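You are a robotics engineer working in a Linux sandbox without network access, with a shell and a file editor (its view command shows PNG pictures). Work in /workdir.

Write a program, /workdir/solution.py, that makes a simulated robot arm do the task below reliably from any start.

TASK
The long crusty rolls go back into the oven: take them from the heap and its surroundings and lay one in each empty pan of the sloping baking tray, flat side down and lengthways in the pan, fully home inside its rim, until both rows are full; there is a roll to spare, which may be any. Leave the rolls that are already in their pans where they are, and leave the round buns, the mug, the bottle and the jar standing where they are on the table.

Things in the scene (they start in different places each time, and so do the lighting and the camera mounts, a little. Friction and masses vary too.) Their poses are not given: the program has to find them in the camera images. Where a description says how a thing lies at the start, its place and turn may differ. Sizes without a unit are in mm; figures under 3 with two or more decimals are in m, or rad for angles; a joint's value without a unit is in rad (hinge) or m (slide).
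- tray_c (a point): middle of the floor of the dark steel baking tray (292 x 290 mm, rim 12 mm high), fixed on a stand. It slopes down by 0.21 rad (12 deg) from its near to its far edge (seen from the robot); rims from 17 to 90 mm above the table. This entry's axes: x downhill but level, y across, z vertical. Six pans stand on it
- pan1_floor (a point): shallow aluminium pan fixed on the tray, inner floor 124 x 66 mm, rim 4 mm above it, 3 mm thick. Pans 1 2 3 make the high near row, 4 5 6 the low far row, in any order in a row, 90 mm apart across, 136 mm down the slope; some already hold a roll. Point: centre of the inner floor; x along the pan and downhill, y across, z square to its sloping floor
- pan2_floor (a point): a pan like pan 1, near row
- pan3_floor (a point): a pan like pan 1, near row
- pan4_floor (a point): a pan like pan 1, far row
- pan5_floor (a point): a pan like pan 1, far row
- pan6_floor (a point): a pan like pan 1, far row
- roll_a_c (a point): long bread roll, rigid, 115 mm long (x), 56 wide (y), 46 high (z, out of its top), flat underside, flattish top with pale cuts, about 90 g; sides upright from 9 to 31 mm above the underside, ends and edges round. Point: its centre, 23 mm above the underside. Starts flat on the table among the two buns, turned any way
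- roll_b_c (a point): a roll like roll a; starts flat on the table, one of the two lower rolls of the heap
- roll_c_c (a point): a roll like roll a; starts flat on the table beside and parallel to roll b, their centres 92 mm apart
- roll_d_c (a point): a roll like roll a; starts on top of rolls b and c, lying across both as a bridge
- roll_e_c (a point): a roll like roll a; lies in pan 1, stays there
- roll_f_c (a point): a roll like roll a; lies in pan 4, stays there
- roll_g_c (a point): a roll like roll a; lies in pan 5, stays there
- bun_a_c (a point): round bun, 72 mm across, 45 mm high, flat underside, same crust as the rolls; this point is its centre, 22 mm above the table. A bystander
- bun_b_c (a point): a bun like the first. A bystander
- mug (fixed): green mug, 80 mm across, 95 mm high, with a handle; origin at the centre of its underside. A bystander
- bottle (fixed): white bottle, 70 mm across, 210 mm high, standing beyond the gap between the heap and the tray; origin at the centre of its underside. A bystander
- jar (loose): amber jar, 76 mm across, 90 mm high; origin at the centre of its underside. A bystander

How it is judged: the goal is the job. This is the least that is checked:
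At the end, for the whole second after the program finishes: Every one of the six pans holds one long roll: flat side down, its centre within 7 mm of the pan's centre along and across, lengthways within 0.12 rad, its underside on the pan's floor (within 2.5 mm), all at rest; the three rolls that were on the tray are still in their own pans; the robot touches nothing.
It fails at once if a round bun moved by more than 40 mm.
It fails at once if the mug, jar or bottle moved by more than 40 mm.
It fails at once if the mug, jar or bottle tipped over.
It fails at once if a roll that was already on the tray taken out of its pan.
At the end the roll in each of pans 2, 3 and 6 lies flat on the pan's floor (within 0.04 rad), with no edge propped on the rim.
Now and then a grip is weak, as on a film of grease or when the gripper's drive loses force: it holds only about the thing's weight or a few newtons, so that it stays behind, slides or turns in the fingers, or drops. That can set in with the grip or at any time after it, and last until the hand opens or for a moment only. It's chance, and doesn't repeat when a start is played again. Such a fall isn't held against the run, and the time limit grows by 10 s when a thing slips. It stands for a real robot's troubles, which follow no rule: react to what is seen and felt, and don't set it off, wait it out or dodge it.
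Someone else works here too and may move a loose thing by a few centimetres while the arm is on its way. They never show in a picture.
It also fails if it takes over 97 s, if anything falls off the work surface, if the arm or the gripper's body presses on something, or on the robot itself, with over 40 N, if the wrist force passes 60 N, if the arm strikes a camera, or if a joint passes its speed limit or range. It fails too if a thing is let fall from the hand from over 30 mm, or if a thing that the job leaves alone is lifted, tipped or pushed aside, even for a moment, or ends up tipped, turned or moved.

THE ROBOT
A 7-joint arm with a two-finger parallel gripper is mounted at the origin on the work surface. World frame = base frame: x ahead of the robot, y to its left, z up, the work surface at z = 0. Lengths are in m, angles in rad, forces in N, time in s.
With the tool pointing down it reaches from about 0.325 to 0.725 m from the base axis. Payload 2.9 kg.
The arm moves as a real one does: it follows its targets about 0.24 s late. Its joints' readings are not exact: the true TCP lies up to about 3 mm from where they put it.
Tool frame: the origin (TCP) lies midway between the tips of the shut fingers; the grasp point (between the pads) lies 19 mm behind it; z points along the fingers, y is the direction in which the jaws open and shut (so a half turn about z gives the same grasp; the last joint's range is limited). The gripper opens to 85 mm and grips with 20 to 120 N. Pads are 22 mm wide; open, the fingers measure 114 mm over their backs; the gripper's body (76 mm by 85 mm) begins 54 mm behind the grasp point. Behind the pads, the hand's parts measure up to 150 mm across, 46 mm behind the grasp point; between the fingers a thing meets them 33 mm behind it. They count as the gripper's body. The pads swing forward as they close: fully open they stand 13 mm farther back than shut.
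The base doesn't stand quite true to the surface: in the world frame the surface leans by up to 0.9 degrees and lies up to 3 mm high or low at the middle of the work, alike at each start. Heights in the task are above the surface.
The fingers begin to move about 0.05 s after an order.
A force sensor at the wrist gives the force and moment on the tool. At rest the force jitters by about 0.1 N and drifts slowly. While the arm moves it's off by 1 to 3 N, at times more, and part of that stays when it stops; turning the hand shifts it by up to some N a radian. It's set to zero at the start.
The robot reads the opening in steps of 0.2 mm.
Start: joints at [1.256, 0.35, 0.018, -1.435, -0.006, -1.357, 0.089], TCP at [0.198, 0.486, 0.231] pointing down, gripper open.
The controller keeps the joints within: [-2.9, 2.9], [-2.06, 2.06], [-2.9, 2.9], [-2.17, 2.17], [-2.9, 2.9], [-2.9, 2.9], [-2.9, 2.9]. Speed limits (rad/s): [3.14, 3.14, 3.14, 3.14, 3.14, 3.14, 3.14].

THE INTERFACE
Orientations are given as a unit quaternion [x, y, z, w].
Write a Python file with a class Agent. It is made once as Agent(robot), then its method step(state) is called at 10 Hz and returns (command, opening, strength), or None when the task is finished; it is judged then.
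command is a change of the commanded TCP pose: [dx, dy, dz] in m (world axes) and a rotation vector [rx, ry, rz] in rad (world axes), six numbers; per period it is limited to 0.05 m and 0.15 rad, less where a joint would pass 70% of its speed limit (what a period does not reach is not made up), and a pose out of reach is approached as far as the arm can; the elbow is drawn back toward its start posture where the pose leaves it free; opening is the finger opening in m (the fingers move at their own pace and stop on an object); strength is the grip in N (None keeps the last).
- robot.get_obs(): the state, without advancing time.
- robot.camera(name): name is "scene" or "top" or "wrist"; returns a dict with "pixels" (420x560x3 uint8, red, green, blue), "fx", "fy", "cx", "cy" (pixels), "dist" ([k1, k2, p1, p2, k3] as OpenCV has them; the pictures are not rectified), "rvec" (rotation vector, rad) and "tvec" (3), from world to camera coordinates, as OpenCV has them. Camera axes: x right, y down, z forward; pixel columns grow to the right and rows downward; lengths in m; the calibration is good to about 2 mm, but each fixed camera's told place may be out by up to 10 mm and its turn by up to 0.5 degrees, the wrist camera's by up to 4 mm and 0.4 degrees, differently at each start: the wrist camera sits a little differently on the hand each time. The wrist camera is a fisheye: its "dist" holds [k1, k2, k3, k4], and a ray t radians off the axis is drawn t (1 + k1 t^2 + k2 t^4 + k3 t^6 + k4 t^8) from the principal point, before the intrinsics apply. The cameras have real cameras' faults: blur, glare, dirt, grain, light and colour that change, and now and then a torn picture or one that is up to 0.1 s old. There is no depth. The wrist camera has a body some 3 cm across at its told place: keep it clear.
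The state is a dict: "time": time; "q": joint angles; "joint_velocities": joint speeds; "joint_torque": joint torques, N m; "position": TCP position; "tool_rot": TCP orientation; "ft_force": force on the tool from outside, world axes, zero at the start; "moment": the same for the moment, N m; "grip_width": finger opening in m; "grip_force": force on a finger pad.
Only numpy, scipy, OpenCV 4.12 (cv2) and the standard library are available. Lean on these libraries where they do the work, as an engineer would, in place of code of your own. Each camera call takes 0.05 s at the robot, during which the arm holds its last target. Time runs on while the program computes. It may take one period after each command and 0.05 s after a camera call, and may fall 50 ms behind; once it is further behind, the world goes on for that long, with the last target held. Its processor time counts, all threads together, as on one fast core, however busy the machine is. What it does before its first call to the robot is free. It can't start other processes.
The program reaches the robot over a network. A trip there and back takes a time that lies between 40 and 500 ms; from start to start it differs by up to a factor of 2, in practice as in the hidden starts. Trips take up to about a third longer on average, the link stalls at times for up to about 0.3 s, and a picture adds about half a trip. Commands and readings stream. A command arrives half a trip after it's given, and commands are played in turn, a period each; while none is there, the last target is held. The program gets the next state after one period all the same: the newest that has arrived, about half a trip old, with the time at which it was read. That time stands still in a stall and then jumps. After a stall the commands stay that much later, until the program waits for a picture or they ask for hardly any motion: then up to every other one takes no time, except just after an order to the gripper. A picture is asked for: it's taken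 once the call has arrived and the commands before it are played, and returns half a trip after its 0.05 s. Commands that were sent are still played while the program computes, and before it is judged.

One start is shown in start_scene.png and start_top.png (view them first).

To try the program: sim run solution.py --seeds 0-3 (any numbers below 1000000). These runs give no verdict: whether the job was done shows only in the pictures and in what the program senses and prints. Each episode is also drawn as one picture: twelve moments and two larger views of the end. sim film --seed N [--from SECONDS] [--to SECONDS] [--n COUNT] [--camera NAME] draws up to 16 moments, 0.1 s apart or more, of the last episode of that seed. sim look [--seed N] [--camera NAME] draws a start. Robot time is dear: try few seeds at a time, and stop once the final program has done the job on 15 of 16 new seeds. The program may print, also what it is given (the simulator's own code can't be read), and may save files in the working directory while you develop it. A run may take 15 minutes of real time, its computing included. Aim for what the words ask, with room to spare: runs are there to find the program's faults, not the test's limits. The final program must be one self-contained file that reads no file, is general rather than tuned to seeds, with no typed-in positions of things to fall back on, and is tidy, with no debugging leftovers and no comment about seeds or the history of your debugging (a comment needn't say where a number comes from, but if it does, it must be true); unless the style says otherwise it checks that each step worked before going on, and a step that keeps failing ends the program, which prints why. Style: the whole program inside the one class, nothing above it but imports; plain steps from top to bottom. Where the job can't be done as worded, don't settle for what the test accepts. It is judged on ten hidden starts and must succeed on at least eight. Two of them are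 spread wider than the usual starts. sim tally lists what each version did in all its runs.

View /workdir/start_scene.png

View /workdir/start_top.png

```bash
cd /workdir; ls -la; sim --help; sim run --help; sim film --help; sim look --help; nproc; python3 -V
```

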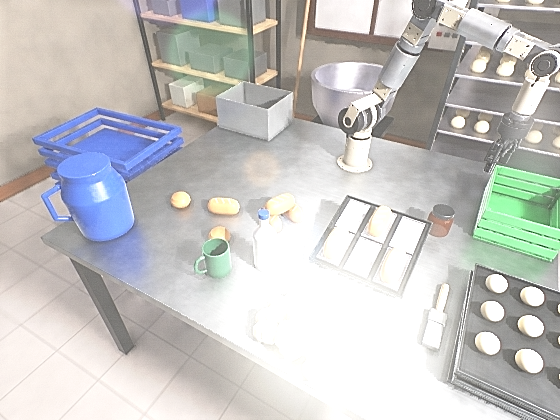

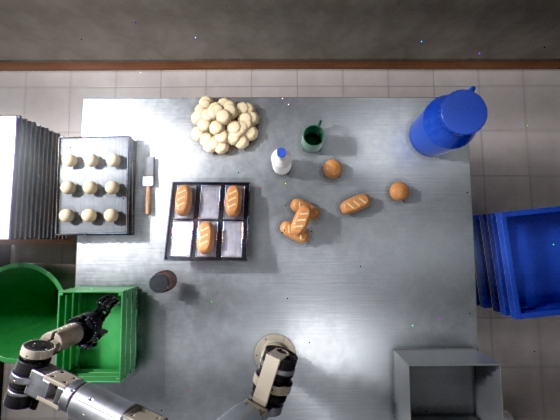

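```text
total 652
drwxr-xr-x  3 agent agent   4096 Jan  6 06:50 .
drwxr-xr-x 23 root  root    4096 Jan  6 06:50 ..
drwxr-xr-x  2 agent agent   4096 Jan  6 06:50 pics
-rw-r--r--  1 agent agent 358422 Jan  1  1970 start_scene.png
-rw-r--r--  1 agent agent 291053 Jan  1  1970 start_top.png
usage: sim [-h] {run,look,film,tally} ...

positional arguments:
  {run,look,film,tally}

options:
  -h, --help            show this help message and exit
usage: sim run [-h] [--seeds SEEDS] [--film] program

positional arguments:
  program

options:
  -h, --help     show this help message and exit
  --seeds SEEDS
  --film
usage: sim film [-h] [--seed SEED] [--from START] [--to STOP] [--n N]
                [--camera CAMERA]

options:
  -h, --help       show this help message and exit
  --seed SEED
  --from START
  --to STOP
  --n N
  --camera CAMERA
usage: sim look [-h] [--seed SEED] [--camera CAMERA]

options:
  -h, --help       show this help message and exit
  --seed SEED
  --camera CAMERA
4
Python 3.13.15
```

```bash
cd /workdir; for s in 0 1 2 3 4 5; do sim look --seed $s --camera top; done; sim look --seed 0 --camera wrist; sim look --seed 1; ls pics; sim tally
```

```text
picture: /workdir/pics/look_1.png
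picture: /workdir/pics/look_2.png
picture: /workdir/pics/look_3.png
picture: /workdir/pics/look_4.png
picture: /workdir/pics/look_5.png
picture: /workdir/pics/look_6.png
picture: /workdir/pics/look_7.png
picture: /workdir/pics/look_8.png
look_1.png
look_2.png
look_3.png
look_4.png
look_5.png
look_6.png
look_7.png
look_8.png
no runs yet
```

```bash
cd /workdir; python3 -c "
import cv2,numpy as np
I=[cv2.imread(f'pics/look_{i}.png') for i in range(1,9)]
print([i.shape for i in I])
cv2.imwrite('m.png',np.vstack([np.hstack(I[0:3]),np.hstack(I[3:6])]))
"
```

View /workdir/m.png

View /workdir/pics/look_7.png

```text
[(420, 560, 3), (420, 560, 3), (420, 560, 3), (420, 560, 3), (420, 560, 3), (420, 560, 3), (420, 560, 3), (420, 560, 3)]
```

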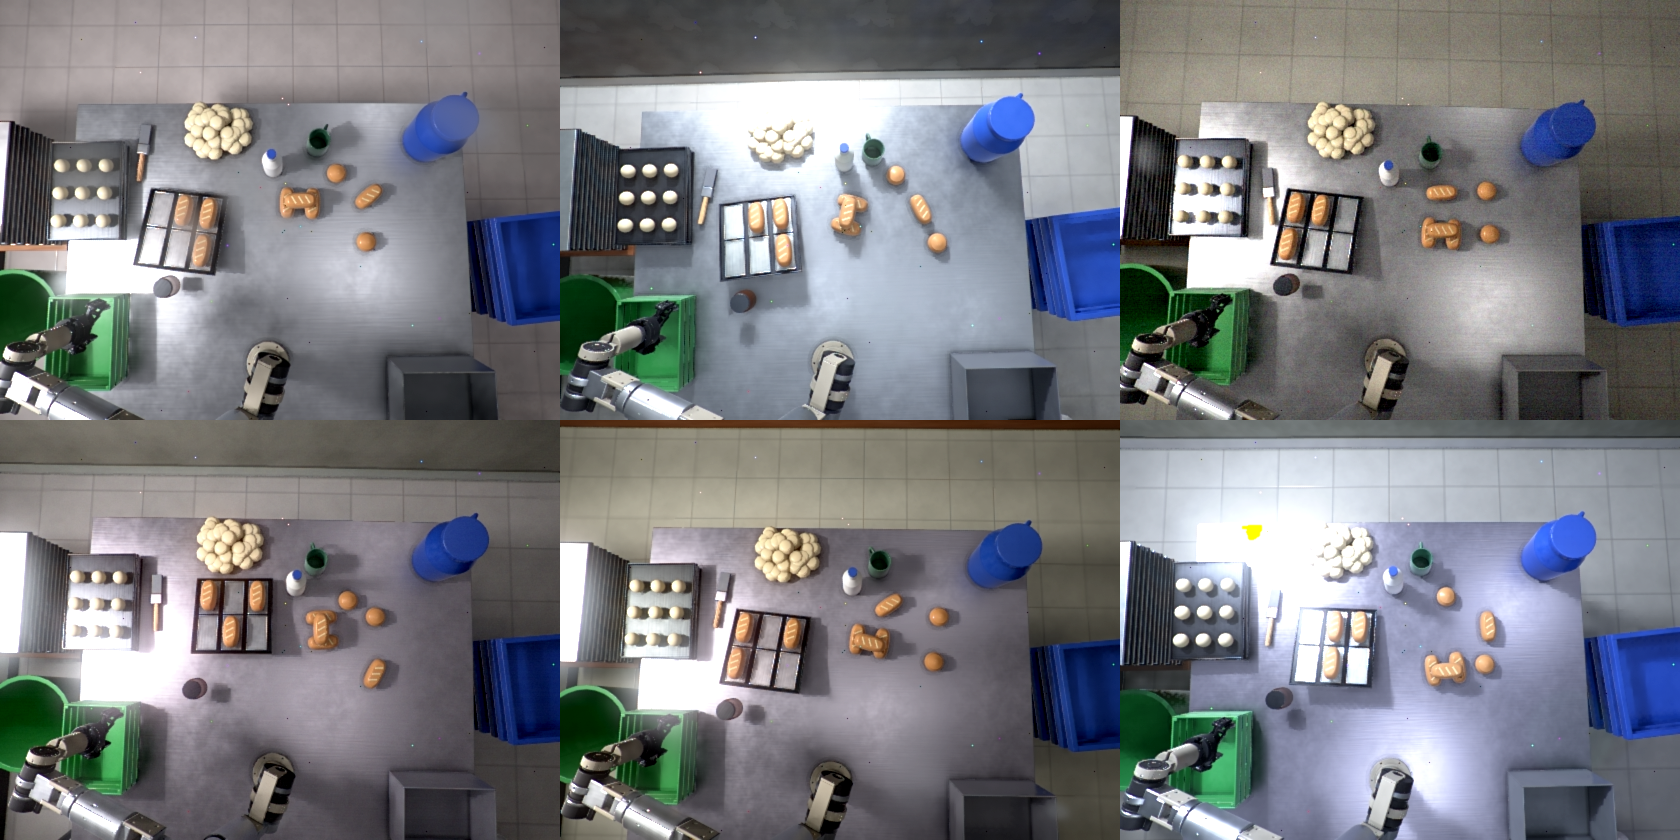

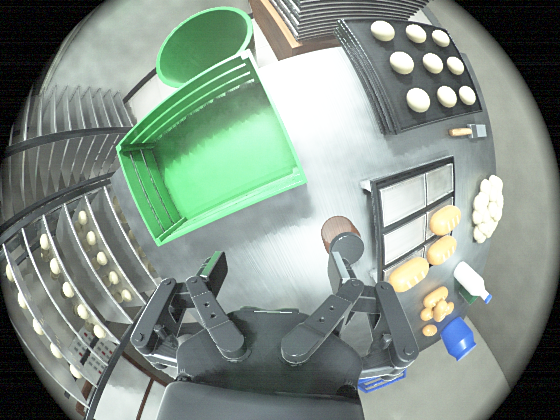

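```bash
cd /workdir; mkdir -p data; cat > probe.py <<'E'
import numpy as np, pickle, time, cv2
from scipy.spatial.transform import Rotation as R
class Agent:
    def __init__(s, robot):
        s.r=robot
    def step(s, st):
        np.set_printoptions(precision=4,suppress=True)
        print(st); print([a for a in dir(s.r) if a[0]!='_'])
        Rt=R.from_quat(st['tool_rot']).as_matrix(); print(Rt)
        out={}
        for n in ('top','scene','wrist'):
            c=s.r.camera(n); out[n]=c
            print(n,{k:v for k,v in c.items() if k!='pixels'})
            Rc=R.from_rotvec(c['rvec']).as_matrix(); p=-Rc.T@np.array(c['tvec']); print('pos',p)
            if n=='wrist': print('in tool',Rt.T@(p-st['position']),'\n',Rt.T@Rc.T)
            print(s.r.get_obs()['time'])
        pickle.dump(out,open('data/probe.pkl','wb'))
        return None
E
sim run probe.py --seeds 0; ls data pics
```

```text
seed 0: ran (2.11 s)
  peaks (forces smoothed over 0.04 s; joint_speed as a share of its limit): {'wrist_N': 0.81, 'joint_speed': 0.0}
  printed:
    {'time': 0.0, 'q': array([ 1.2518,  0.3548,  0.0223, -1.4415, -0.0063, -1.3559,  0.0906]), 'joint_velocities': array([-0.0052, -0.0012, -0.004 ,  0.0007,  0.0004,  0.0047,  0.0006]), 'joint_torque': array([  0.1687, -23.3806,  -1.066 ,  12.3451,  -2.0496,  -0.0513,
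             0.0102]), 'position': array([0.197 , 0.4845, 0.2259]), 'tool_rot': array([ 0.83  ,  0.5578, -0.0046,  0.0027]), 'ft_force': array([0., 0., 0.]), 'moment': array([-0.0014, -0.0009, -0.0021]), 'grip_force': 0.0, 'grip_width': 0.08537399999999999}
    ['Unreachable', 'camera', 'get_obs']
    [[ 0.3777  0.9259 -0.0046]
     [ 0.9259 -0.3777 -0.0096]
     [-0.0106 -0.0006 -0.9999]]
    top {'fx': 341.50375, 'fy': 341.02250000000004, 'cx': 284.65375, 'cy': 210.17375, 'dist': array([-0.0514,  0.0587, -0.0005,  0.0008, -0.0193]), 'rvec': array([ 2.1567, -2.1786,  0.1179]), 'tvec': array([-0.0561,  0.5558,  1.2202])}
    pos [ 0.4223 -0.0584  1.2725]
    0.1917
    scene {'fx': 358.575, 'fy': 358.575, 'cx': 277.1375, 'cy': 215.01250000000002, 'dist': array([0.05, 0.  , 0.  , 0.  , 0.  ]), 'rvec': array([ 1.2626,  2.1797, -1.0016]), 'tvec': array([ 0.3007, -0.2258,  1.5956])}
    pos [1.3351 0.4066 0.86  ]
    0.475
    wrist {'fx': 187.18875, 'fy': 187.52125, 'cx': 289.62375, 'cy': 213.0175, 'dist': array([-0.0184, -0.0065,  0.0014, -0.0001]), 'rvec': array([-2.7534,  0.539 ,  0.093 ]), 'tvec': array([-0.0125,  0.4493,  0.5498])}
    pos [0.2407 0.5577 0.368 ]
    in tool [ 0.0828  0.0127 -0.143 ] 
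     [[ 0.0006 -0.946  -0.3243]
     [ 1.      0.0004  0.0006]
     [-0.0004 -0.3243  0.946 ]]
    0.7167
1 run
data:
probe.pkl

pics:
look_1.png
look_2.png
look_3.png
look_4.png
look_5.png
look_6.png
look_7.png
look_8.png
```

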